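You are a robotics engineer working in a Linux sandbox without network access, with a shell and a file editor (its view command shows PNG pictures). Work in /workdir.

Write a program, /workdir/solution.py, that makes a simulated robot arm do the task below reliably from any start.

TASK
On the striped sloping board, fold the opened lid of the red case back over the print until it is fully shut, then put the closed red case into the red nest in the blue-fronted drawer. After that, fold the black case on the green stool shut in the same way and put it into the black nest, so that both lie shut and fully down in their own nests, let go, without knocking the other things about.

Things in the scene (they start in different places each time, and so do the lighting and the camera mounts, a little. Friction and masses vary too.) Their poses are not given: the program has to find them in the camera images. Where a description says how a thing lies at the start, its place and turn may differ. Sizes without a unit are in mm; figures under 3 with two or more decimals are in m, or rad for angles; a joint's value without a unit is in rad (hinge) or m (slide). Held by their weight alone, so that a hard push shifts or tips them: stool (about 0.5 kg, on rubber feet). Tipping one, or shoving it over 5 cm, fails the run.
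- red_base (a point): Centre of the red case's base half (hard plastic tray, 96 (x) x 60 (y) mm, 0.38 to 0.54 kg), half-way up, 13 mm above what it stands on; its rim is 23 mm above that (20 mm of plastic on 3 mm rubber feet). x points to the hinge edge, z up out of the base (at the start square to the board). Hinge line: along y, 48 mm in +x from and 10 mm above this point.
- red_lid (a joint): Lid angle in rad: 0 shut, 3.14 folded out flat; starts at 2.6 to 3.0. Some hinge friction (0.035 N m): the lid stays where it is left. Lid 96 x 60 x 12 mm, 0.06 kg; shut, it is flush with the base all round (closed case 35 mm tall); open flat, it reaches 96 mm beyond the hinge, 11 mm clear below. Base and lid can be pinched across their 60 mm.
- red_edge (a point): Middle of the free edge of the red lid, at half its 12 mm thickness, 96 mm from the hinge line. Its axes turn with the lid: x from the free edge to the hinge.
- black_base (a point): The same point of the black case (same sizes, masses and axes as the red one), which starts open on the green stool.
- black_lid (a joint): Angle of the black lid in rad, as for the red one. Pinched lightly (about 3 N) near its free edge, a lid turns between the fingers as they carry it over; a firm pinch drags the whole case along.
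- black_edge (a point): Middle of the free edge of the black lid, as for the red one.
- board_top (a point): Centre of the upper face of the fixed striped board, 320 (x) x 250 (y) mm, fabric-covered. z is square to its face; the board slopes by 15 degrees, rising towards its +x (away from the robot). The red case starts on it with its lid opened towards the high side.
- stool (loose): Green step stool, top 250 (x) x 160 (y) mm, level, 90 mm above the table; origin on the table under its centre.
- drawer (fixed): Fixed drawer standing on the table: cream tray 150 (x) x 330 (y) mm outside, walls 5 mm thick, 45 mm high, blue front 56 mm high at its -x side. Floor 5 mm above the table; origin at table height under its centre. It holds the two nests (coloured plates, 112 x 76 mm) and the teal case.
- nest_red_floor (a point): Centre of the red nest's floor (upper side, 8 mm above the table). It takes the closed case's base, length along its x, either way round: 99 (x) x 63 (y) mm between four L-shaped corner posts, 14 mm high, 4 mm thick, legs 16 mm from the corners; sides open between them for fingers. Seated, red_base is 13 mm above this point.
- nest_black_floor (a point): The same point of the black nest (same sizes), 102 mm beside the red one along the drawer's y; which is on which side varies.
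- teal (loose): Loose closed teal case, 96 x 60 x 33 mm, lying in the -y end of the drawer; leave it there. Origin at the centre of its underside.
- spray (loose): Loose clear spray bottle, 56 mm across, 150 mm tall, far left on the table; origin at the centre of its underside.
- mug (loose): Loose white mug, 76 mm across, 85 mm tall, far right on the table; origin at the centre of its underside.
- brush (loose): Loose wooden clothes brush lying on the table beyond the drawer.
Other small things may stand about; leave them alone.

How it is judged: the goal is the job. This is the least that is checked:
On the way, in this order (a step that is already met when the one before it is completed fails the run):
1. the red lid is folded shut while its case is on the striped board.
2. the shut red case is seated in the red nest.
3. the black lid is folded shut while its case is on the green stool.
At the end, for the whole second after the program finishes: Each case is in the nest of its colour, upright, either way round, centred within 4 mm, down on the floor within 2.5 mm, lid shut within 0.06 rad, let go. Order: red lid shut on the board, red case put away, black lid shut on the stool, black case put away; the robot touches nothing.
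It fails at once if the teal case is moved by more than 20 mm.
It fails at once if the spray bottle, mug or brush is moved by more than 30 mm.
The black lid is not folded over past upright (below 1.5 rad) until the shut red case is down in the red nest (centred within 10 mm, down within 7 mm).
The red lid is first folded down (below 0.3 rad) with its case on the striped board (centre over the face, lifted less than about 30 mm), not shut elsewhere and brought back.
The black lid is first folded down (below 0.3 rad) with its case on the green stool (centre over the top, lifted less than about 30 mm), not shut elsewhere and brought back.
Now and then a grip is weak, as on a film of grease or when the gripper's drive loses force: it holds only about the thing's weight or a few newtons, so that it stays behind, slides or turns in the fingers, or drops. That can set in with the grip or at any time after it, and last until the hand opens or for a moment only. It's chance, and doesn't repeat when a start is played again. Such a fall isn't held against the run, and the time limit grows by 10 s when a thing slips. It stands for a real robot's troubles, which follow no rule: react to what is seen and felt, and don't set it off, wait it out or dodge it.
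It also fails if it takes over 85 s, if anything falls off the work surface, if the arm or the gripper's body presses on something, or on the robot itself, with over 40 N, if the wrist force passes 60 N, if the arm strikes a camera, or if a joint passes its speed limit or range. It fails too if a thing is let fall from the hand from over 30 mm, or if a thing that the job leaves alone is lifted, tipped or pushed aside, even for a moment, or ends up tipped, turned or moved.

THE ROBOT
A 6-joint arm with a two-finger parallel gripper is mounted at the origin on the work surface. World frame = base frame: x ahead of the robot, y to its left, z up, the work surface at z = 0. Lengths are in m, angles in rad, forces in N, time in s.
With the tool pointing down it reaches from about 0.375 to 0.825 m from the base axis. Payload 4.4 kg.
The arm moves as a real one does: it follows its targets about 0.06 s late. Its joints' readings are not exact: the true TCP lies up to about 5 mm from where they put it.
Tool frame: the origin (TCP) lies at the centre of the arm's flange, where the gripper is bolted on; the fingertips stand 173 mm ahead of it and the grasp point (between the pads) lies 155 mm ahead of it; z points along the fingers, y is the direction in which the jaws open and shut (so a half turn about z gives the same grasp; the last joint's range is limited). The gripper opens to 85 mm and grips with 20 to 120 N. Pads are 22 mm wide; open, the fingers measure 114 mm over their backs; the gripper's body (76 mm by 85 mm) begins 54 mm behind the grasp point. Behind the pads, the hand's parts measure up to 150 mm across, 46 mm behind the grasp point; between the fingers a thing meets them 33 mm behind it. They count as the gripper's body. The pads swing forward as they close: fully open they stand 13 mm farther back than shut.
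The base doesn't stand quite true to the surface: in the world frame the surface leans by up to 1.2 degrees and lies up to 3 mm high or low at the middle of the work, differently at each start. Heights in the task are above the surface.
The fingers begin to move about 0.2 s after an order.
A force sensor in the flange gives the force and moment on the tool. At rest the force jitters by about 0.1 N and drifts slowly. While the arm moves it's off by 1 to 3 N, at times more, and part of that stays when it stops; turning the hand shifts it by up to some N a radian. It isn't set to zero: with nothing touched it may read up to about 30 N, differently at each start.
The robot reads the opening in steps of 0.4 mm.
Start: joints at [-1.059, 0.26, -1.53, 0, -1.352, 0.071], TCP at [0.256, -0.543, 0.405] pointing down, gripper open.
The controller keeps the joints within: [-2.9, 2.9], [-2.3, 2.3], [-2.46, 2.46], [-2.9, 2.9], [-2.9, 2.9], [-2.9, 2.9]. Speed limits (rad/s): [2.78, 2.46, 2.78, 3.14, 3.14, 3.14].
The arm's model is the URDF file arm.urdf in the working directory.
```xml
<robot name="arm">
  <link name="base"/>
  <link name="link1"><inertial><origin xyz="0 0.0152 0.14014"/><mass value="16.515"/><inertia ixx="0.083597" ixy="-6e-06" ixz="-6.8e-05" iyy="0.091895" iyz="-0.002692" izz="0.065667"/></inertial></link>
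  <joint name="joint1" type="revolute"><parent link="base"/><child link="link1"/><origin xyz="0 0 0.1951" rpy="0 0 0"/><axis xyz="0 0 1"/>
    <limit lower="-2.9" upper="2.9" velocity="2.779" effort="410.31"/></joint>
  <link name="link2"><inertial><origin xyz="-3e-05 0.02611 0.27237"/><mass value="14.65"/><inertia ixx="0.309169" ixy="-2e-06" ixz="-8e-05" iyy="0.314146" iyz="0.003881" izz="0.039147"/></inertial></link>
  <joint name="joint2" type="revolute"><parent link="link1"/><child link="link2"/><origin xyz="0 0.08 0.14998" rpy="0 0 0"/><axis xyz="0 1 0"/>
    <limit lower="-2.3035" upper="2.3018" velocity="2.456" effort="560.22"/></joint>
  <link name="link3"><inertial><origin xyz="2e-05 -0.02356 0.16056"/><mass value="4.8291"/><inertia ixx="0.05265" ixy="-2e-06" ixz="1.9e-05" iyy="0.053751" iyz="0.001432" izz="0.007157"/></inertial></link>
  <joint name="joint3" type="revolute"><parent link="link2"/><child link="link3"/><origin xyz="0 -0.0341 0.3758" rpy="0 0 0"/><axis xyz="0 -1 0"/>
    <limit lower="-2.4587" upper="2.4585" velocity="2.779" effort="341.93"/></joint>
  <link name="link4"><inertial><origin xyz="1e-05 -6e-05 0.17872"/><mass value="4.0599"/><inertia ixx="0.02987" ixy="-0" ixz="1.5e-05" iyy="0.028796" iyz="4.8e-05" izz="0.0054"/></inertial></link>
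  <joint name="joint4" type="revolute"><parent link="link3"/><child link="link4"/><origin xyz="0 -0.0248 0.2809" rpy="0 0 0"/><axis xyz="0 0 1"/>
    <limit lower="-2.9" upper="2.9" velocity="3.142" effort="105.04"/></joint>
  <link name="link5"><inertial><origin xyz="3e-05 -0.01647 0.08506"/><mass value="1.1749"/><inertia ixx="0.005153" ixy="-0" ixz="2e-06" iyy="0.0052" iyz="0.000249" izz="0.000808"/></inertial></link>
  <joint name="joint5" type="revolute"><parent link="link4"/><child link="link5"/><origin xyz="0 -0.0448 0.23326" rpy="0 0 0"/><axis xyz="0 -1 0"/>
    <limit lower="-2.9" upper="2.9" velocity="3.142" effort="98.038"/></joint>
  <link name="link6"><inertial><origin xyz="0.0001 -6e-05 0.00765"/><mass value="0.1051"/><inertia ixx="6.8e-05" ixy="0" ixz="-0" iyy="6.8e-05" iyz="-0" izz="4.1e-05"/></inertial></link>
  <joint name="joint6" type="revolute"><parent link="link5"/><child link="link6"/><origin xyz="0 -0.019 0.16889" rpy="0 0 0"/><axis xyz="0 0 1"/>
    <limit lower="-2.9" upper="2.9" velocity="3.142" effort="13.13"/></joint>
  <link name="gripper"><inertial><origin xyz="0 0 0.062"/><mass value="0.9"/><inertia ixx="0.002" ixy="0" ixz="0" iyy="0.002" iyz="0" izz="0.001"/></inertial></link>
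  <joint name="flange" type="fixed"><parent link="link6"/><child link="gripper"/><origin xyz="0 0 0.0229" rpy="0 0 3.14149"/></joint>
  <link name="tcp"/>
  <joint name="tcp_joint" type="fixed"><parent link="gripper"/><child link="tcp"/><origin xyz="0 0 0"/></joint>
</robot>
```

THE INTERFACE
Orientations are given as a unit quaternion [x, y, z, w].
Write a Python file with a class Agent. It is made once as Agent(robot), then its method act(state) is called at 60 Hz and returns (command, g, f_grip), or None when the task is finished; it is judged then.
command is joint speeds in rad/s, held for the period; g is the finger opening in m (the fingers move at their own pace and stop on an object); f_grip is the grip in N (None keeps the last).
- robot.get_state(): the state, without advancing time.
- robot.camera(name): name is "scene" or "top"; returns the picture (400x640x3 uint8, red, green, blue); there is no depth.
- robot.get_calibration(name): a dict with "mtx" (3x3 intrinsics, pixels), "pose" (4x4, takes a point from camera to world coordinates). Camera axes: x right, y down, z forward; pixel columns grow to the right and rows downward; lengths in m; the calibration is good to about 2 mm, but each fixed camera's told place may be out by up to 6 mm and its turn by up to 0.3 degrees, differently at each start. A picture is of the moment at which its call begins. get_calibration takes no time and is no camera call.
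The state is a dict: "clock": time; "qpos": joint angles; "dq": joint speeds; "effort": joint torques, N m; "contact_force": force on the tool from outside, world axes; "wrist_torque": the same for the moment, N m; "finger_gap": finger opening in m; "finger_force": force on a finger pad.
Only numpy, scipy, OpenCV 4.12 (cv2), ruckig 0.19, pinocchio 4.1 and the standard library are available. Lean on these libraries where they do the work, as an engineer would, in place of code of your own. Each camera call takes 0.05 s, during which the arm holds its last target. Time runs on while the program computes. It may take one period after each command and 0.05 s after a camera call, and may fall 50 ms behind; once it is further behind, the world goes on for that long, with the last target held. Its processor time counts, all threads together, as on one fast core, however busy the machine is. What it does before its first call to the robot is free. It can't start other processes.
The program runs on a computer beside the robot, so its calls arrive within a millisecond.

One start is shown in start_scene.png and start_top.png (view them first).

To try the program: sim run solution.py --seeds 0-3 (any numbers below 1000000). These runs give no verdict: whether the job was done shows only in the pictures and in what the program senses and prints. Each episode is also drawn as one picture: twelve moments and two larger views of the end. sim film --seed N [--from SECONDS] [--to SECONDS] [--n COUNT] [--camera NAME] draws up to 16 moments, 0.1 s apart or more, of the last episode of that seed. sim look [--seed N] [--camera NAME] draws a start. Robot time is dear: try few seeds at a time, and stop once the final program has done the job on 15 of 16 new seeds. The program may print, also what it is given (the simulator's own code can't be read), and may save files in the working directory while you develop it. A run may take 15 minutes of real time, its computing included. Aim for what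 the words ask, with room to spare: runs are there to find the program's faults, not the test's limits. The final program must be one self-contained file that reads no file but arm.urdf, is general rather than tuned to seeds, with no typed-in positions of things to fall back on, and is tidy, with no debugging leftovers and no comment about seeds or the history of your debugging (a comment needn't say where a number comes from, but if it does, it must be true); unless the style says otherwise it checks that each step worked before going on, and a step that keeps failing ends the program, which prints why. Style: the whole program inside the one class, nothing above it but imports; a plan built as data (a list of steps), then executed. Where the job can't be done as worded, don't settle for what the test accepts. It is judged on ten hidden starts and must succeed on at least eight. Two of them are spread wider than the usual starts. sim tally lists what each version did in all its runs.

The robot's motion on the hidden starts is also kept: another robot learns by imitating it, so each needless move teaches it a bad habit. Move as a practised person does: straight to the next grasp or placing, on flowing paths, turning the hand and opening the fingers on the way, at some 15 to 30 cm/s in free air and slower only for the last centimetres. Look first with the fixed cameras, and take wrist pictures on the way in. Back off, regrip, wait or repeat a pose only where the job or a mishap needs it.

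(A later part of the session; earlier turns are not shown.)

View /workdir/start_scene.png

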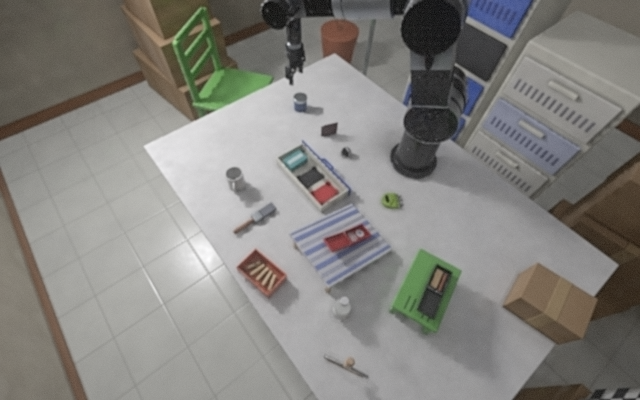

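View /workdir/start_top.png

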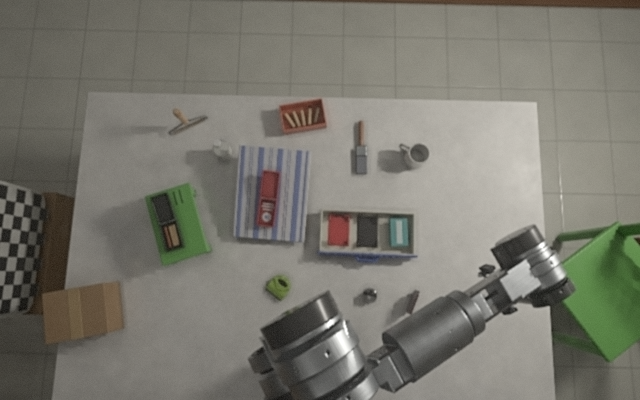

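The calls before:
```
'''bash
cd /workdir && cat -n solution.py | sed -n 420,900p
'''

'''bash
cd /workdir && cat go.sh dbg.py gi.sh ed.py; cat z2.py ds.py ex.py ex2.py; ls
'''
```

```text
   420	    def seated(self, colour):
   421	        """Whether the case was last seen in its nest. If it was felt to go down, only a clear misfit says no."""
   422	        case = self.cases[colour]
   423	        lie = np.linalg.inv(self.nest(colour)) @ case["pose"]
   424	        seen, aside, high = (0.45, 0.01, 0.008) if case["felt_down"] else (0.6, 0.004, 0.004)
   425	        return case["seen"] > seen and case["lid"] < 0.14 and abs(lie[:2, 3]).max() < aside and lie[2, 3] < high
   426	
   427	    def take_stock(self, colour):
   428	        """After a mishap: put down whatever is held, move out of the cameras' way and find the case afresh."""
   429	        if self.held is not None and not self.empty_handed():
   430	            yield from self.set_down()
   431	        if self.state["finger_force"] > 0:
   432	            yield from self.let_go()
   433	        self.held, self.zero, self.grip = None, None, self.LIGHT
   434	        start, (x, y) = self.hand[:3, 3], self.cases[colour]["pose"][:2, 3]
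   435	        bearing = np.arctan2(y, x) - 0.65
   436	        end = np.array([0.47 * np.cos(bearing), 0.47 * np.sin(bearing), 0.24])
   437	        jaws = np.arctan2(-self.hand[0, 1], self.hand[1, 1])
   438	        aside = self.pose(end, (0, 0, jaws + np.pi + bearing - np.arctan2(start[1], start[0]))) @ self.DOWNWARD
   439	        via = [start + 0.01 * self.UP, np.r_[start[:2], max(start[2] + 0.04, end[2])]]
   440	        goal = self.easiest([aside, aside @ self.HALF_TURN])
   441	        yield from self.follow(self.path(goal, via, start_speed=0.1, turning=(0.3, 1)))
   442	
   443	        case, images = self.cases[colour], self.pictures()
   444	        last_known = case["pose"]
   445	        x, y, _ = self.apply(np.linalg.inv(self.nest(colour)), last_known[:3, 3])
   446	        by_nest = np.hypot(x, y) < 0.04
   447	        if by_nest:
   448	            self.look_in_nest(colour, images)
   449	            if self.seated(colour):
   450	                case["home"] = True
   451	                return
   452	            self.look_in_nest(colour, images, (x, y, 0.008), 0.08)
   453	        if not by_nest or case["seen"] < 0.55:
   454	            self.relocate(colour, images, last_known)
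   455	        case.update(astray=True, felt_down=False)
   456	
   457	    def set_down(self):
   458	        """Lower the hand until what it holds is borne by something else."""
   459	        for period in range(400):
   460	            if period in (0, 20):
   461	                self.tare()
   462	            if self.felt()[0][2] > 3.5 or self.empty_handed():
   463	                break
   464	            yield from self.tick(self.pose(-min(period / 10, 1) * 0.025 * self.DT * self.UP) @ self.hand)
   465	        yield from self.tick(self.pose(0.001 * self.UP) @ self.hand)
   466	
   467	    # ------------------------------------------------------------------ the hand
   468	
   469	    def jaws_across(self, case):
   470	        """The hand's rotation with the jaws across the case and the fingers as upright as that allows."""
   471	        pitch = np.arctan2(case["pose"][2, 0], case["pose"][2, 2])
   472	        hand = case["pose"] @ self.pose((0, 0, self.RIM), (0, pitch, 0)) @ self.DOWNWARD
   473	        return self.easiest([hand, hand @ self.HALF_TURN])[:3, :3]
   474	
   475	    def hand_on(self, rotation, row):
   476	        """The hand pose for a row of (place, turn from the given rotation)."""
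   477	        return self.placed(pin.exp3(row[3:]) @ rotation, row[:3])
   478	
   479	    def come_down(self, goal, opening, ending, guard, via=None):
   480	        """Arch over to the goal, setting the fingers on the way; stop and return True at a touch.
   481	
   482	        The guard is (how far from the goal to start feeling, the force that counts as a touch).
   483	        """
   484	        start, end, jaws = self.hand[:3, 3], goal[:3, 3], goal[:3, 1]
   485	        up = self.UP - jaws * jaws[2]
   486	        if via is None:
   487	            via = [end + 0.12 * up, end + ending[0] * up]
   488	            if start[2] < end[2] + 0.08:
   489	                via = [start + 0.01 * self.UP, np.r_[start[:2], max(start[2] + 0.03, end[2] + 0.1)], *via]
   490	        hands = self.path(goal, via, ending=ending, turning=(0.1, 0.8))
   491	        left = np.cumsum(np.linalg.norm(np.diff([hand[:3, 3] for hand in hands[::-1]], axis=0), axis=1))[::-1]
   492	        self.zero = None
   493	        for hand, to_go in zip(hands[1:], left):
   494	            if left[0] - to_go > 0.04:
   495	                self.opening = opening
   496	            if self.zero is None and to_go < guard[0]:
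   497	                self.tare()
   498	            yield from self.tick(hand)
   499	            if self.felt()[0] @ up > guard[1]:
   500	                self.knock = self.felt()[1]
   501	                yield from self.brake()
   502	                return True
   503	        return False
   504	
   505	    def straddle(self, goal, ending, via=None):
   506	        """Come down with a finger on either side of a case; if one lands on it, aim that way the next time."""
   507	        if not (yield from self.come_down(goal, self.spread_at(goal), ending, (0.042, 8), via)):
   508	            return None
   509	        jaws = goal[:3, 1]
   510	        self.offset = self.offset + 0.008 * jaws * np.sign(np.cross(self.UP, self.knock) @ jaws)
   511	        return "a finger came down on something"
   512	
   513	    def spread_at(self, hand):
   514	        """The widest opening there is room for."""
   515	        in_drawer = (abs((np.linalg.inv(self.drawer["pose"]) @ hand)[:2, 3]) < (0.075, 0.165)).all()
   516	        return self.ROOMY if in_drawer else self.WIDE
   517	
   518	    def let_go(self):
   519	        self.opening, self.grip, self.held = max(self.AJAR, self.state["finger_gap"]), self.LIGHT, None
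   520	        yield from self.wait(0.33)
   521	        self.zero = None
   522	
   523	    def empty_handed(self):
   524	        return self.state["finger_gap"] < self.WIDTH - 0.005 or self.state["finger_force"] < 0.1
   525	
   526	    def tare(self):
   527	        self.zero = np.mean(self.wrenches, 0)
   528	
   529	    def felt(self):
   530	        """Force and moment on the hand since the last tare."""
   531	        if self.zero is None:
   532	            return np.zeros((2, 3))
   533	        return ((self.wrenches[-1] + self.wrenches[-2]) / 2 - self.zero).reshape(2, 3)
   534	
   535	    # ------------------------------------------------------------------ motion
   536	
   537	    def hand_at(self, q):
   538	        pin.framesForwardKinematics(self.model, self.data, np.asarray(q))
   539	        return self.data.oMf[self.tcp].homogeneous @ self.pose((0, 0, self.GRASP_POINT))
   540	
   541	    def solve(self, hand, rounds, q):
   542	        """Joint angles for a hand pose, starting from q."""
   543	        goal = pin.SE3(hand @ self.pose((0, 0, -self.GRASP_POINT)))
   544	        for _ in range(rounds):
   545	            J = pin.computeFrameJacobian(self.model, self.data, q, self.tcp, pin.LOCAL)
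   546	            pin.framesForwardKinematics(self.model, self.data, q)
   547	            error = pin.log6(self.data.oMf[self.tcp].actInv(goal)).vector
   548	            q = q + self.capped(J.T @ np.linalg.solve(J @ J.T + 1e-5 * np.eye(6), error), 0.5)
   549	        return q
   550	
   551	    def easiest(self, hands):
   552	        """Of some equivalent hand poses, the one that takes the least turning within the last joint's range."""
   553	        def cost(hand):
   554	            turn = pin.log3(hand[:3, :3] @ self.hand[:3, :3].T)
   555	            q = self.q
   556	            for share in (0.25, 0.5, 0.75, 1):
   557	                point = self.hand[:3, 3] + share * (hand - self.hand)[:3, 3]
   558	                q = self.solve(self.placed(pin.exp3(share * turn) @ self.hand[:3, :3], point), 4, q)
   559	            return np.linalg.norm(turn) + abs(q[5] - self.q[5]) + 10 * (abs(q[5]) > 2.6)
   560	        return min(hands, key=cost)
   561	
   562	    def tick(self, hand=None):
   563	        """One period's command towards a hand pose, leading the servos by what their loads would cost them."""
   564	        q = self.q
   565	        if hand is not None:
   566	            self.hand, q = hand, np.clip(self.solve(hand, 2, q), -self.q_max, self.q_max)
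   567	        dq = (q - self.q) / self.DT
   568	        dq /= max(1.0, abs(dq / self.dq_max).max())
   569	        self.sliding = np.clip(self.sliding + dq * self.DT / 1.5e-4, -1, 1)
   570	        load = self.INERTIA * np.clip((dq - self.dq) / self.DT, -5, 5) + self.DRAG * dq + self.FRICTION * self.sliding
   571	        lead_rate = (load - self.lead - self.integral) / (self.DAMPING + self.DT)
   572	        self.lead = self.lead + lead_rate * self.DT
   573	        if abs(dq).max() < 0.3 and np.linalg.norm(self.felt()[0]) < 5.5:  # otherwise the servos stop integrating
   574	            self.integral = self.integral + self.INTEGRAL * self.lead * self.DT
   575	        self.q, self.dq = self.q + dq * self.DT, dq
   576	        yield dq + lead_rate, self.opening, self.grip
   577	
   578	    def wait(self, seconds):
   579	        for _ in range(round(seconds / self.DT)):
   580	            yield from self.tick()
   581	
   582	    def follow(self, hands, give_up=None, then_open=None):
   583	        """Pass through the hand poses; slow to a stop and return False if give_up() comes true.
   584	
   585	        The fingers answer late, so an opening to be taken on arrival is ordered just before it.
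   586	        """
   587	        for index, hand in enumerate(hands):
   588	            if then_open and index >= len(hands) - self.FINGER_DELAY / self.DT:
   589	                self.opening = then_open
   590	            step = (hand - self.hand)[:3, 3]
   591	            yield from self.tick(hand)
   592	            if give_up and give_up():
   593	                for share in np.linspace(1, 0, 10):
   594	                    yield from self.tick(self.pose(share * step) @ self.hand)
   595	                return False
   596	        return True
   597	
   598	    def brake(self):
   599	        """After a contact, take the target back to just above where the hand has got to."""
   600	        start, goal = self.hand, self.hand_at(self.state["qpos"])[:3, 3] + self.BACK_OFF * self.UP
   601	        for share in np.linspace(0.2, 1, 5):
   602	            yield from self.tick(self.pose(share * (goal - start[:3, 3])) @ start)
   603	
   604	    def path(self, goal, via=(), speed=CRUISE, start_speed=None, ending=(0.0, 0.0), turning=(0.0, 1.0)):
   605	        """Hand poses, one per period, on a smooth curve shaped by the via points.
   606	
   607	        The ending is the (length, speed) of a slow last stretch; the hand turns between two shares of the way.
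   608	        """
   609	        start = self.hand
   610	        control = np.array([start[:3, 3], *via, goal[:3, 3]])
   611	        degree = min(2, len(control) - 1)
   612	        knots = np.r_[[0] * degree, np.linspace(0, 1, len(control) - degree + 1), [1] * degree]
   613	        points = BSpline(knots, control, degree)(np.linspace(0, 1, 500))
   614	        s = np.r_[0, np.cumsum(np.linalg.norm(np.diff(points, axis=0), axis=1) + 1e-9)]
   615	        share = np.clip((s / s[-1] - turning[0]) / (turning[1] - turning[0]), 0, 1)
   616	        turns = np.outer(share ** 2 * (3 - 2 * share), pin.log3(goal[:3, :3] @ start[:3, :3].T))
   617	        speeds = np.full(len(s), speed)
   618	        speeds[s < 0.015] = start_speed or speed
   619	        speeds[s > s[-1] - ending[0]] = ending[1]
   620	        samples = np.c_[points, turns]
   621	        indices = self.schedule(samples * np.repeat((1, 0.12), 3), speeds)
   622	        return [self.hand_on(start[:3, :3], sample) for sample in self.interpolate(samples, indices)]
   623	
   624	    def schedule(self, points, speeds, accel=0.7):
   625	        """Fractional indices into a dense path, one per period, keeping to its speed limits, from rest to rest."""
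   626	        ds = np.linalg.norm(np.diff(points, axis=0), axis=1) + 1e-8
   627	        s = np.r_[0, np.cumsum(ds)]
   628	        heading = np.diff(points, axis=0) / ds[:, None]
   629	        bend = np.linalg.norm(np.diff(heading, axis=0), axis=1) / ds[1:]
   630	        squared = np.r_[0, np.minimum(speeds[1:-1] ** 2, accel / (bend + 1e-6)), 0]
   631	        gain = 2 * accel * s
   632	        squared = np.minimum.accumulate(squared - gain) + gain
   633	        squared = np.minimum.accumulate((squared + gain)[::-1])[::-1] - gain
   634	        v = np.sqrt(np.maximum(squared, 0))
   635	        t = np.r_[0, np.cumsum(2 * ds / (v[1:] + v[:-1] + 1e-9))]
   636	        along = np.interp(np.arange(0, t[-1] + self.DT, self.DT), t, s)
   637	        return np.interp(np.convolve(np.pad(along, 6, "edge"), np.ones(7) / 7, "valid"), s, np.arange(len(s)))
   638	
   639	    @staticmethod
   640	    def interpolate(rows, indices):
   641	        return np.column_stack([np.interp(indices, np.arange(len(rows)), column) for column in rows.T])
   642	
   643	    # ------------------------------------------------------------------ geometry
   644	
   645	    @staticmethod
   646	    def placed(rotation, point):
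   647	        T = np.eye(4)
   648	        T[:3, :3], T[:3, 3] = rotation, point
   649	        return T
   650	
   651	    def pose(self, point=(0, 0, 0), turn=(0, 0, 0)):
   652	        return self.placed(pin.exp3(np.asarray(turn, float)), point)
   653	
   654	    @staticmethod
   655	    def apply(T, points):
   656	        return np.asarray(points) @ T[:3, :3].T + T[:3, 3]
   657	
   658	    @staticmethod
   659	    def capped(vector, length):
   660	        return vector / max(1.0, np.linalg.norm(vector) / length)
   661	
   662	    def lid_frame(self, angle):
   663	        """The lid in its case's frame: origin on the hinge, reaching along -x, its outside towards +z."""
   664	        return self.pose((self.LENGTH / 2, 0, self.RIM), (0, angle, 0))
   665	
   666	    def frames(self, thing):
   667	        return thing["pose"], thing["pose"] @ self.lid_frame(thing["lid"])
   668	
   669	    def nest(self, colour):
   670	        return self.drawer["pose"] @ self.pose((0, self.nest_y[colour], self.NEST_FLOOR))
   671	
   672	    def line_of_sight(self, colour):
   673	        """From a nest towards the scene camera, in the nest's frame, per unit of height."""
   674	        eye = self.apply(np.linalg.inv(self.nest(colour)), self.cameras["scene"][1][:3, 3])
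   675	        return eye / eye[2]
   676	
   677	    def case_boxes(self, colour):
   678	        """A model's box is (colour, or None if it only hides others; on the lid?; low corner; high corner)."""
   679	        x, y = self.LENGTH / 2, self.WIDTH / 2
   680	        return [(colour, False, (-x, -y, self.FEET), (x, y, self.RIM)),
   681	                (colour, True, (-2 * x, -y, 0), (0, y, self.LID))]
< truncated lines 263-277 >
..., low corner, high corner) of boxes around the hand and arm, where the cameras would put them."""
   697	        shift = self.pose(-self.offset)
   698	        hand, y = shift @ self.hand_at(self.state["qpos"]), self.state["finger_gap"] / 2
   699	        links = [shift @ self.data.oMi[joint].homogeneous for joint in (3, 4, 5)]
   700	        return [(hand, (-0.016, y - 0.002, -0.04), (0.016, y + 0.02, 0.015)),
   701	                (hand, (-0.016, -y - 0.02, -0.04), (0.016, 0.002 - y, 0.015)),
   702	                (hand, (-0.022, -0.07, -0.1), (0.022, 0.07, -0.025)),
   703	                (hand, (-0.04, -0.043, -0.3), (0.04, 0.043, -0.054)),
   704	                (links[0], (-0.08, -0.1, -0.09), (0.08, 0.07, 0.29)),
   705	                (links[1], (-0.055, -0.06, 0), (0.055, 0.06, 0.28)),
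   706	                (links[2], (-0.055, -0.075, -0.055), (0.055, 0.045, 0.06))]
   707	
   708	    # ------------------------------------------------------------------ finding things
   709	
   710	    def pictures(self):
   711	        return {name: self.robot.camera(name).astype(np.float32) for name in self.CAMERAS}
   712	
   713	    def project(self, name, points):
   714	        mtx, camera = self.cameras[name]
   715	        p = (points - camera[:3, 3]) @ camera[:3, :3] @ mtx.T
   716	        return p[..., :2] / p[..., 2:]
   717	
   718	    @staticmethod
   719	    def sample(image, pixels):
   720	        pixels = pixels.astype(np.float32)
   721	        return cv2.remap(image, pixels[..., 0], pixels[..., 1], cv2.INTER_CUBIC, borderMode=cv2.BORDER_REPLICATE)
   722	
   723	    def plan_view(self, image, height):
   724	        """The top camera's picture redrawn as a map of the level plane at the given height."""
   725	        mtx, camera = self.cameras["top"]
   726	        grid = np.array([[0, self.CELL, self.MAP_X[0]], [self.CELL, 0, self.MAP_Y[0]], [0, 0, height]])
   727	        grid[:, 2] -= camera[:3, 3]
   728	        return cv2.warpPerspective(image, mtx @ camera[:3, :3].T @ grid, self.IN_REACH.shape[::-1],
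   729	                                   flags=cv2.INTER_LINEAR | cv2.WARP_INVERSE_MAP, borderMode=cv2.BORDER_REPLICATE)
   730	
   731	    @staticmethod
   732	    def ramp(value, low, high):
   733	        return np.clip((value - low) / (high - low), 0, 1).astype(np.float32)
   734	
   735	    def table_grey(self, name, image):
   736	        x, y = np.meshgrid(self.MAP_X[::6], self.MAP_Y[::6])
   737	        return np.median(self.sample(image, self.project(name, np.stack([x, y, 0 * x], -1))), (0, 1))
   738	
   739	    def colour_masks(self, view, grey):
   740	        """How surely, from 0 to 1, each pixel of a view has each colour."""
   741	        r, g, b = np.moveaxis(np.log((view + 4) / (grey + 4)), -1, 0)
   742	        red = self.ramp(r - g, 0.2, 0.45) * self.ramp((b - g) / np.maximum(r - g, 0.1), -0.3, -0.15)
   743	        green = self.ramp(g - np.maximum(r, b), 0.1, 0.25)
   744	        return {"red": red, "green": green, "blue": self.ramp(b - np.maximum(r, g), 0.05, 0.15),
   745	                "warm": self.ramp(r - b, 0.04, 0.1) * self.ramp(g, -1.5, -1.1),
   746	                "tan": self.ramp(r - b, 0.1, 0.3) * self.ramp(r - g, 0.03, 0.1),
   747	                "black": self.ramp(-np.maximum(np.maximum(r, g), b), 0.15, 0.9) * (1 - green) * (1 - red)}
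   748	
   749	    def blobs(self, mask, count):
   750	        """Centres of the largest patches of a plan view's mask within the arm's reach."""
   751	        solid = cv2.morphologyEx(((mask > 0.5) & self.IN_REACH).astype(np.uint8), cv2.MORPH_CLOSE, np.ones((5, 5)))
   752	        _, _, stats, centres = cv2.connectedComponentsWithStats(solid)
   753	        largest = 1 + np.argsort(-stats[1:, cv2.CC_STAT_AREA])[:count]
   754	        return [(self.MAP_X[0], self.MAP_Y[0]) + self.CELL * centres[k, ::-1] for k in largest]
   755	
   756	    def match(self, masks, pattern, degrees, centres, radius):
   757	        """Best (score, x, y, yaw) near the centres for a pattern of (mask, weight, x, y, length, width) patches."""
   758	        reach = max(np.hypot(abs(x) + length / 2, abs(y) + width / 2) for _, _, x, y, length, width in pattern)
   759	        n, m = int(reach / self.CELL) + 1, int(radius / self.CELL) + 1
   760	        u, v = np.mgrid[-n:n + 1, -n:n + 1] * self.CELL
   761	        windows = [{name: cv2.getRectSubPix(masks[name], (2 * (n + m) + 1,) * 2,
   762	                                            ((y - self.MAP_Y[0]) / self.CELL, (x - self.MAP_X[0]) / self.CELL))
   763	                    for name, *_ in pattern} for x, y in centres]
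   764	        best = (0.0, 0.0, 0.0, 0.0)
   765	        for yaw in np.radians(degrees):
   766	            along, across = u * np.cos(yaw) + v * np.sin(yaw), v * np.cos(yaw) - u * np.sin(yaw)
   767	            kernels = {}
   768	            for name, weight, x, y, length, width in pattern:
   769	                patch = (abs(along - x) <= length / 2) & (abs(across - y) <= width / 2)
   770	                kernels[name] = kernels.get(name, 0) + patch.astype(np.float32) * float(weight / patch.sum())
   771	            for (x, y), window in zip(centres, windows):
   772	                score = sum(cv2.matchTemplate(window[name], kernel, cv2.TM_CCORR) for name, kernel in kernels.items())
   773	                _, peak, _, (j, i) = cv2.minMaxLoc(score)
   774	                best = max(best, (peak, x + (i - m) * self.CELL, y + (j - m) * self.CELL, yaw))
   775	        return best
   776	
   777	    def survey(self):
   778	        """Find the drawer and both open cases, and bring the two cameras into agreement."""
   779	        self.background = images = self.pictures()
   780	        grey = self.table_grey("top", images["top"])
   781	        masks = self.colour_masks(self.plan_view(images["top"], self.NEST_FLOOR), grey)
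   782	        reds, layouts = self.blobs(masks["red"], 3), []
   783	        for red_y, black_y in ((0, self.NEST_PITCH), (self.NEST_PITCH, 0)):
   784	            pattern = [("red", 1, 0, 0, 0.112, 0.076), ("black", 1, 0, black_y - red_y, 0.112, 0.076),
   785	                       ("red", -1, 0, 0, 0.14, 0.1)]
   786	            layouts.append((self.match(masks, pattern, range(-40, 41, 4), reds, 0.012), red_y, black_y))
   787	        (_, x, y, yaw), red_y, black_y = max(layouts)
   788	        self.nest_y = {"red": red_y, "black": black_y}
   789	        self.drawer = {"pose": self.pose((x, y, 0), (0, 0, yaw)) @ self.pose((0, -red_y, 0)), "lid": 0.0,
   790	                       "boxes": self.drawer_boxes(), "spread": (0.02, 0.02, 0, 0, 0, 0.1, 0)}
   791	
   792	        height = self.STOOL_TOP + self.RIM
   793	        masks = self.colour_masks(self.plan_view(images["top"], height), grey)
   794	        pattern = [("red", 1.5, 0.04, 0, 0.176, 0.06), ("red", -1, 0.04, 0, 0.21, 0.09), ("blue", 1, 0.04, 0, 0.2, 0.2)]
   795	        _, x, y, yaw = self.match(masks, pattern, range(-54, 55, 6), self.blobs(masks["red"], 3), 0.075)
   796	        self.cases["red"] = {"pose": self.stand_on_board(images, np.array([x, y, height]), yaw), "lid": 2.8,
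   797	                             "boxes": self.case_boxes("red"), "spread": (0.02, 0.02, 0.03, 0, 0, 0.2, 0.2)}
   798	
   799	        pattern = [("tan", 1, 0, 0, 0.08, 0.045), ("black", 0.7, 0, 0, 0.096, 0.06),
   800	                   ("black", 1, 0.093, 0, 0.09, 0.06), ("green", -1, 0.045, 0, 0.186, 0.06)]
   801	        _, x, y, yaw = self.match(masks, pattern, range(0, 360, 8), self.blobs(masks["green"], 1), 0.12)
   802	        self.cases["black"] = {"pose": self.pose((x, y, self.STOOL_TOP), (0, 0, yaw)), "lid": 2.8,
   803	                               "boxes": self.case_boxes("black"), "spread": (0.02, 0.02, 0, 0, 0, 0.2, 0.2)}
   804	
   805	        things = {"drawer": self.drawer, "red case": self.cases["red"], "black case": self.cases["black"]}
   806	        self.fit(list(things.values()), images, (6, 4, 2.5, 1.5), calibrate=True)
   807	        for colour, case in self.cases.items():
   808	            case.update(astray=False, felt_down=False, home=False)
   809	            self.starts[colour] = dict(case)
   810	        missing = [name for name, thing in things.items() if thing["seen"] < 0.45]
   811	        return f"not found in the pictures: {', '.join(missing)}" if missing else None
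   812	
   813	    def stand_on_board(self, images, seen, yaw):
   814	        """First guess of the red case's pose: the scene camera gives its height, the stripes the board's heading."""
   815	        eye = self.cameras["top"][1][:3, 3]
   816	
   817	        def rim_frame(height, heading):
   818	            point = eye + (seen - eye) * (eye[2] - height) / (eye[2] - seen[2])
   819	            return self.pose(point, (0, 0, heading)) @ self.pose(turn=(0, -self.SLOPE, 0))
   820	
   821	        u, v = np.meshgrid(np.arange(-0.045, 0.13, 0.005), np.arange(-0.028, 0.029, 0.004))
   822	        face = np.stack([u, v, 0.3 * np.maximum(u - self.LENGTH / 2, 0)], -1)
   823	        redness = images["scene"][..., 0] - images["scene"][..., 1]
   824	        height = max(np.arange(0.03, 0.22, 0.004), key=lambda h: self.sample(
   825	            redness, self.project("scene", self.apply(rim_frame(h, yaw), face))).mean())
   826	
   827	        u, v = np.meshgrid(np.arange(-0.11, 0.15, 0.005), np.arange(-0.1, 0.1, 0.003))
   828	        cloth = np.stack([u, v, np.full_like(u, -self.RIM)], -1)
   829	        blueness = np.maximum(images["top"][..., 2] - images["top"][..., 0], 0)
   830	        heading = max(np.radians(np.arange(-45, 46)), key=lambda a: self.sample(
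   831	            blueness, self.project("top", self.apply(rim_frame(height, a), cloth))).mean(1).var())
   832	        return rim_frame(height, heading) @ self.pose((0, 0, -self.RIM), (0, 0, yaw - heading))
   833	
   834	    def corners(self, thing):
   835	        """The corners of each of a thing's boxes, in the world."""
   836	        frames = self.frames(thing)
   837	        return [self.apply(frames[on_lid], np.where(self.CORNERS, high, low))
   838	                for _, on_lid, low, high in thing["boxes"]]
   839	
   840	    def silhouette(self, name, boxes, origin, shape):
   841	        """Mask of the pixels that some boxes, given by their corners, cover in a window of a camera's picture."""
   842	        mask = np.zeros(shape, np.uint8)
   843	        for pixels in ((self.project(name, np.array(boxes)) - origin) * 16).astype(np.int32):
   844	            cv2.fillConvexPoly(mask, cv2.convexHull(pixels), 1, shift=4)
   845	        return mask
   846	
   847	    def evidence(self, colour, name, image):
   848	        """Per pixel, positive where the case seems to be, negative where it seems not to be, else zero."""
   849	        def likeness(picture):
   850	            masks = self.colour_masks(picture, self.table_grey(name, picture))
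   851	            black = self.ramp(masks["black"], 0.45, 0.85) * (1 - masks["warm"]) + masks["tan"] * at_start
   852	            mask = masks["red"] if colour == "red" else black
   853	            return cv2.morphologyEx(np.minimum(mask, 1), cv2.MORPH_CLOSE, np.ones((5, 5)))
   854	
   855	        shape = image.shape[:2]
   856	        at_start = cv2.dilate(self.silhouette(name, self.corners(self.starts[colour]), 0, shape), np.ones((5, 5)))
   857	        arm = [self.apply(frame, np.where(self.CORNERS, high, low)) for frame, low, high in self.arm_boxes()]
   858	        changed = self.ramp(cv2.blur(abs(image - self.background[name]).max(2), (3, 3)), 12, 30)
   859	        was_alike = likeness(self.background[name]) * (1 - at_start) * (1 - changed)
   860	        seems = likeness(image) * (1 - 0.65 * was_alike) + 0.25 * changed * (1 - at_start)
   861	        return ((np.minimum(seems, 1) - 0.35) * (1 - self.silhouette(name, arm, 0, shape))).astype(np.float32)
   862	
   863	    def relocate(self, colour, images, last_known):
   864	        """Find a case that has slipped or fallen by its silhouettes: flat on the table, board or stool, or askew."""
   865	        case, eye = self.cases[colour], self.cameras["top"][1][:3, 3]
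   866	        evidence = {name: self.evidence(colour, name, image) for name, image in images.items()}
   867	        _, x, y, yaw = self.match({"case": self.plan_view(evidence["top"], 0.08)}, [("case", 1, 0, 0, 0.096, 0.06)],
   868	                                  range(0, 180, 15), [last_known[:2, 3]], 0.16)
   869	        yaw += np.pi * (last_known[:2, 0] @ (np.cos(yaw), np.sin(yaw)) < 0)
   870	        spot = np.array([x, y, 0.08])
   871	        origins = {name: np.round(self.project(name, spot)) - 70 for name in images}
   872	        windows = {name: cv2.getRectSubPix(evidence[name], (141, 141), tuple(origins[name] + 70)) for name in images}
   873	
   874	        def lying(plane, along, across, turn, lid, rise=0.0, pitch=0.0, roll=0.0):
   875	            start, sight = self.apply(np.linalg.inv(plane), [eye, spot])
   876	            point = start + (sight - start) * (start[2] - rise - self.RIM) / (start[2] - sight[2])
   877	            heading = yaw + turn - np.arctan2(plane[1, 0], plane[0, 0])
   878	            rim = plane @ self.pose(point, (0, 0, heading)) @ self.pose((along, across, 0), (roll, pitch, 0))
   879	            return {**case, "pose": rim @ self.pose((0, 0, -self.RIM)), "lid": max(lid, 0)}
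   880	
   881	        def cost(p, plane):
   882	            thing = lying(plane, *p)
   883	            boxes = self.corners(thing)
   884	            cover = sum(np.vdot(window, self.silhouette(name, boxes, origins[name], window.shape))
   885	                        for name, window in windows.items())
   886	            return -cover * (1 - 0.04 * (thing["lid"] > 0) - 0.15 * (len(p) > 4))
   887	
   888	        low, high = ([(-0.11, 0.03), (-0.03, 0.03), (-0.5, 0.5), lids] for lids in ((-1, 1.4), (1.4, 3.1)))
   889	        askew = low[:3] + [(-2, 3.1), (0, 0.12), (-0.7, 0.7), (-0.7, 0.7)]
   890	        floor = self.table @ self.pose((0, 0, 0.003))
   891	        planes = [floor] + [c["pose"] for c in self.starts.values() if np.linalg.norm(c["pose"][:3, 3] - spot) < 0.25]
   892	        options = []
   893	        for plane, bounds in [(floor, askew), *itertools.product(planes, (low, high))]:
   894	            best = differential_evolution(cost, bounds, (plane,), popsize=8, maxiter=10 * len(bounds),
   895	                                          recombination=0.9, polish=False)
   896	            found, tilt = lying(plane, *best.x), 0.08 * (bounds is askew)
   897	            spread = (0.005, 0.005, 0.002, tilt, tilt, 0.08, 0.15 if found["lid"] else 0.08)
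   898	            self.measure(colour, images, [found["pose"]], spread, (3, 2, 1.5), found["lid"], creases=True)
   899	            options.append((-best.fun * np.sqrt(case["seen"]), dict(case)))
   900	        case.update(max(options, key=lambda option: option[0])[1])
```

```text
cat solution.py dbg.py > e.py; sim run e.py --seeds $1 | grep -v drawn

import pickle, time, copy
Base=Agent
np.set_printoptions(precision=1,suppress=True,linewidth=200)
class Agent(Base):
    def __init__(s,r):
        fn=f'logs/{time.time_ns()}.pkl'; print(fn); s.f=open(fn,'wb',buffering=0); s.tag=''; s.place_dbg=np.zeros(3); s.last=None
        super().__init__(r)
        for n in ('reach','pinch','fold','press','grasp','carry','seat','check','take_stock'): s.wrap(n)
    def wrap(s,n):
        f=getattr(s,n)
        def g(c):
            s.tag=n+c[0]; t=s.state['clock']; s.pk=0; s.ff=[]
            r=yield from f(c)
            x=''
            if n=='fold': x=f"lean {s.stroke[1]:.2f}/{s.stroke[2]:.2f} offset {s.offset*1e3} ff {np.percentile(s.ff[-120:],[0,50,100])}"
            if n=='press': x=f"rise {(s.cases[c]['pose']-s.starts[c]['pose'])[2,3]*1e3:.1f}" 
            if n=='seat': x=f"end {s.place_dbg*1e3}"
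            if n in('grasp','carry','check','take_stock'):
                k=s.cases[c]; x=f"seen {k['seen']:.2f} lid {k['lid']:.3f}"
                if s.held is not None: x+=f" held {s.held[:3,3]*1e3}"
                if n in('check','take_stock'):
                    D=np.linalg.inv(s.nest(c))@k['pose']; x+=f" in nest {D[:3,3]*1e3} tilt {np.degrees(D[:2,2])}"
            if r or n not in('reach','pinch'): print(f"  [{t:.1f}-{s.state['clock']:.1f}] {s.tag} pk {s.pk:.0f} {x} -> {r}")
            return r
        setattr(s,n,g)
    def pictures(s):
        im=super().pictures(); s.last=im
        s.f.write(pickle.dumps(('pic',(s.tag,s.hand_at(s.state['qpos']),{k:v.astype(np.uint8) for k,v in im.items()},dict(t=s.state['clock'],state=s.state),dict(s.cameras)))))
        return im
    def fit(s,things,images,searches,calibrate=False):
        pre=[dict(t) for t in things]
        super().fit(things,images,searches,calibrate)
        s.f.write(pickle.dumps(('fit',(s.tag,s.state['clock'],pre,things,searches,dict(s.cameras),s.table,s.nest_y))))
    def act(s,st):
        c=super().act(st)
        if s.tag[:4]=='seat' and s.program.gi_yieldfrom is not None:
            fr=getattr(getattr(s.program.gi_yieldfrom.gi_yieldfrom,'gi_yieldfrom',None),'gi_frame',None)
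            if fr is not None and 'place' in fr.f_locals: s.place_dbg=fr.f_locals['place']
        s.pk=max(getattr(s,'pk',0),np.linalg.norm(np.array(st['contact_force'])-s.__dict__.setdefault('F0',np.array(st['contact_force'])))); getattr(s,'ff',[]).append(st['finger_force'])
        s.f.write(pickle.dumps(('log',(st['clock'],s.tag,s.hand,s.hand_at(st['qpos']),s.opening,st['finger_gap'],st['finger_force'],st['contact_force'],st['wrist_torque'],s.q,st['qpos'],s.felt(),s.place_dbg))))
        return c
(cat solution.py dbg.py; echo "INJ=$2"; cat inj.py) > i$1.py; sim run i$1.py --seeds $1 | grep -v drawn > i$1.txt; cat i$1.txt
def sub(s,a,b,new):
    i=s.index(a); j=s.index(b,i+1); return s[:i]+new+s[j:]
def rep(s,a,b):
    assert a in s,a
    return s.replace(a,b)
from rl import *
T=[]
for f in sys.argv[1:]:
    f,tag=f.split(':'); o=rd(f); a=Agent.__new__(Agent)
    p=[p for p in o['pic'] if p[0]==tag][0]; fit=[x for x in o['fit'] if x[0]==tag][0]; a.cameras=fit[5]; th=fit[3][0]
    c=a.project('scene',a.apply(th['pose'],[0,0,0.02])).astype(int); W=24; S=10
    im=cv2.resize(p[2]['scene'][c[1]-W:c[1]+W,c[0]-W:c[0]+W],None,fx=S,fy=S,interpolation=cv2.INTER_CUBIC)*2.0
    i2=im.copy()
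    for b in a.corners(th):
        q=(a.project('scene',b)-c+W+.5)*S-.5
        for i in range(8):
            for k in(1,2,4):
                if i&k==0: cv2.line(i2,tuple(q[i].astype(int)),tuple(q[i|k].astype(int)),(255,255,0),1)
    T.append(np.vstack([im,i2]))
save('t.png',np.hstack(T))
from rl import *
D=[]
for f in sorted(glob.glob('logs/*.pkl'))[-45:]:
    f=f[-10:-4]
    try: a,o=agent(f)
    except Exception as e: continue
    for col in('red','black'):
        F=[x for x in o.get('fit',[]) if x[0]=='carry'+col[0]]
        if not F or len(o['log'][0])<13: continue
        pc=[p for p in o['pic'] if p[0]=='carry'+col[0]][0]; F=[x for x in F if abs(x[1]-F[0][1])<0.5]
        L=o['log']; I=[i for i,r in enumerate(L) if r[1]=='seat'+col[0]]
        if not I: continue
        j=I[0]
        while j+1<len(L) and L[j+1][1]=='seat'+col[0]: j+=1
        end=L[j][12]; nest=a.nest(col)
        if f in('377981','139209') and col=='black': end=np.array([-0.0155 if f=='377981' else -0.0135,-0.0065,0]); fit=F[-1][3][0]['pose']
        elif end[2]>0.007 or not end.any(): continue
        else:
            hand=L[j-25][2]; w=np.eye(4) if F[0][2][0]['pose'][:3,0]@nest[:3,0]>0 else a.HALF_TURN
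            fit=pc[1]@np.linalg.inv(L[j][2])@nest@a.pose(end+[0,0,0.0005])@w
        truth=a.pose(nest[:3,:3]@np.r_[-end[:2]-0.0012,0])@fit
        D.append(dict(f=f,col=col,th=F[0][2][0],im=pc[2],truth=truth,fit=fit,nest=nest,cams=F[0][5],bg=o['pic'][0][2]))
        print(f,col[0],'expected',(nest[:3,:3].T@(F[0][2][0]['pose']-truth)[:3,3]*1e3)[:2],'fit',(nest[:3,:3].T@(fit-truth)[:3,3]*1e3)[:2],end=' | ' if len(D)%2 else '\n')
pickle.dump(D,open('ds.pkl','wb')); print(len(D))
from common import *
import sys
src=open('solution.py').read()
def mk(*reps):
    s=src
    for a,b in reps: assert a in s,a; s=s.replace(a,b)
    g={}; exec(s,g); A=g['Agent']; a=A.__new__(A); a.table=np.eye(4); return a
D=pickle.load(open('ds.pkl','rb'))
anyc=('(strip[:, :-6] - strip[:, 6:]).max(2)','abs(strip[:, :-6] - strip[:, 6:]).max(2)')
def run(name,a,fn):
    E=[]
    for d in D:
        a.cameras=dict(d['cams']); im={k:v.astype(np.float32) for k,v in d['im'].items()}
        th=fn(a,dict(d['th'],spread=(0.004,0.004,0.001,0,0.02,0,0),aloft=True),im,d)
        E.append([*(d['nest'][:3,:3].T@(th['pose']-d['truth'])[:3,3]*1e3)[:2],th['seen']])
    E=np.array(E); b=np.array([d['col']=='black' for d in D])
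    print(name,*[f"{n}: mean {E[m,:2].mean(0).round(1)} sd {E[m,:2].std(0).round(1)} seen {E[m,2].min():.2f}" for n,m in(('r',~b),('b',b))],'\n    bad',[(d['f'],d['col'][0],*e[:2].round().astype(int).tolist()) for d,e in zip(D,E) if abs(e[:2]).max()>4.5])
def plain(cr,se=(2.5,1.5)):
    def fn(a,th,im,d):
        th['creases']=cr; a.fit([th],im,se); return th
    return fn
if __name__=='__main__':
    run('base',mk(),plain(False)); run('cre',mk(),plain(True)); run('any',mk(anyc),plain(True)); run('any2',mk(anyc),plain(True,(2,1.5,1)));run('base2',mk(),plain(False,(2,1.5,1)))
from ex import *
D[:]=[d for d in D if (d['f'],d['col']) not in(('054805','black'),('466918','black'),('253118','black'))]
a0=mk(); a1=mk(anyc)
X=np.arange(-0.016,0.017,0.002)
out=[]
for d in D:
    a=a1; a.cameras=dict(d['cams']); im={k:v.astype(np.float32) for k,v in d['im'].items()}
    th=dict(d['th'],aloft=True,creases=True); sg=np.sign(d['truth'][:3,0]@d['nest'][:3,0]); rows=[]
    for x in X:
        th['pose']=d['truth']@a.pose((sg*x,0,0)); P=[a.find_edges(th,n,i,1.5) for n,i in im.items()]
        s=np.concatenate([p['support'] for p in P]); loc=np.concatenate([p['local'] for p in P]); cr=np.concatenate([p['crease'] for p in P]); ol=np.concatenate([p['on_lid'] for p in P])
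        lx=loc[:,0]+0.048*ol; end=abs(lx)>0.0479
        rows.append([(s[m].sum(),m.sum()) for m in(end&~cr,end&cr,~end&~cr)])
    R=np.array(rows); out.append(R)
pickle.dump((out,[(d['f'],d['col']) for d in D]),open('ls.pkl','wb'))
np.set_printoptions(linewidth=250)
for d,R in zip(D,out):
    if d['col']=='black' and d['f'] in('139209','995964','784062','916395','771491','599359','400518','732102'):
        print(d['f']); 
        for k,n in enumerate(('sil','cre','long')): print('  ',n,' '.join(f'{v:4.1f}' for v in R[:,k,0]-0.15*R[:,k,1]),R[8,k,1])
for w in (0,0.5,1):
  for lw in(0,1):
    for c in(0.1,0.2):
      E=np.array([X[np.argmax((R[:,0,0]-c*R[:,0,1])+w*(R[:,1,0]-c*R[:,1,1])+lw*(R[:,2,0]-c*R[:,2,1]))]*1e3 for R in out]); b=np.array([d['col']=='black' for d in D])
      print(w,lw,c,'red bad',E[~b][abs(E[~b])>5],'black bad',E[b][abs(E[b])>5])
arm.urdf
cap.py
ck.py
common.py
crop.py
data
dbg.py
ds.pkl
ds.py
e.py
ed.py
ev.py
ex.py
ex2.py
exp1.py
exp2.py
gi.sh
go.sh
gr.py
i11.py
i11.txt
i12.py
i12.txt
i13.py
i13.txt
id.pkl
ident.py
inj.py
je.py
log.pkl
logs
ls.pkl
lt.py
m0.png
m1.png
mk.sh
mot.py
o0.png
o1.png
o2.png
o3.png
ov.py
p1.py
p10.py
p11.py
p12.py
p13.py
p14.py
p15.py
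p16.py
p17.py
p18.py
p2.py
p3.py
p4.py
p5.py
p6.py
p7.py
p8.py
p9.py
pics
pl.py
pr.py
raw.py
rl.py
rl2.py
sl.py
sn.py
solution.py
start_scene.png
start_top.png
sv.py
t.png
t2.png
t2.py
t3.py
t4.py
t5.py
t6.py
tp.py
ts.py
tv.py
v12.py
v13.py
v16.py
vis.py
wt.py
z.py
z0s.png
z0t.png
z2.py
z4s.png
z4t.png
z7s.png
z7t.png
```

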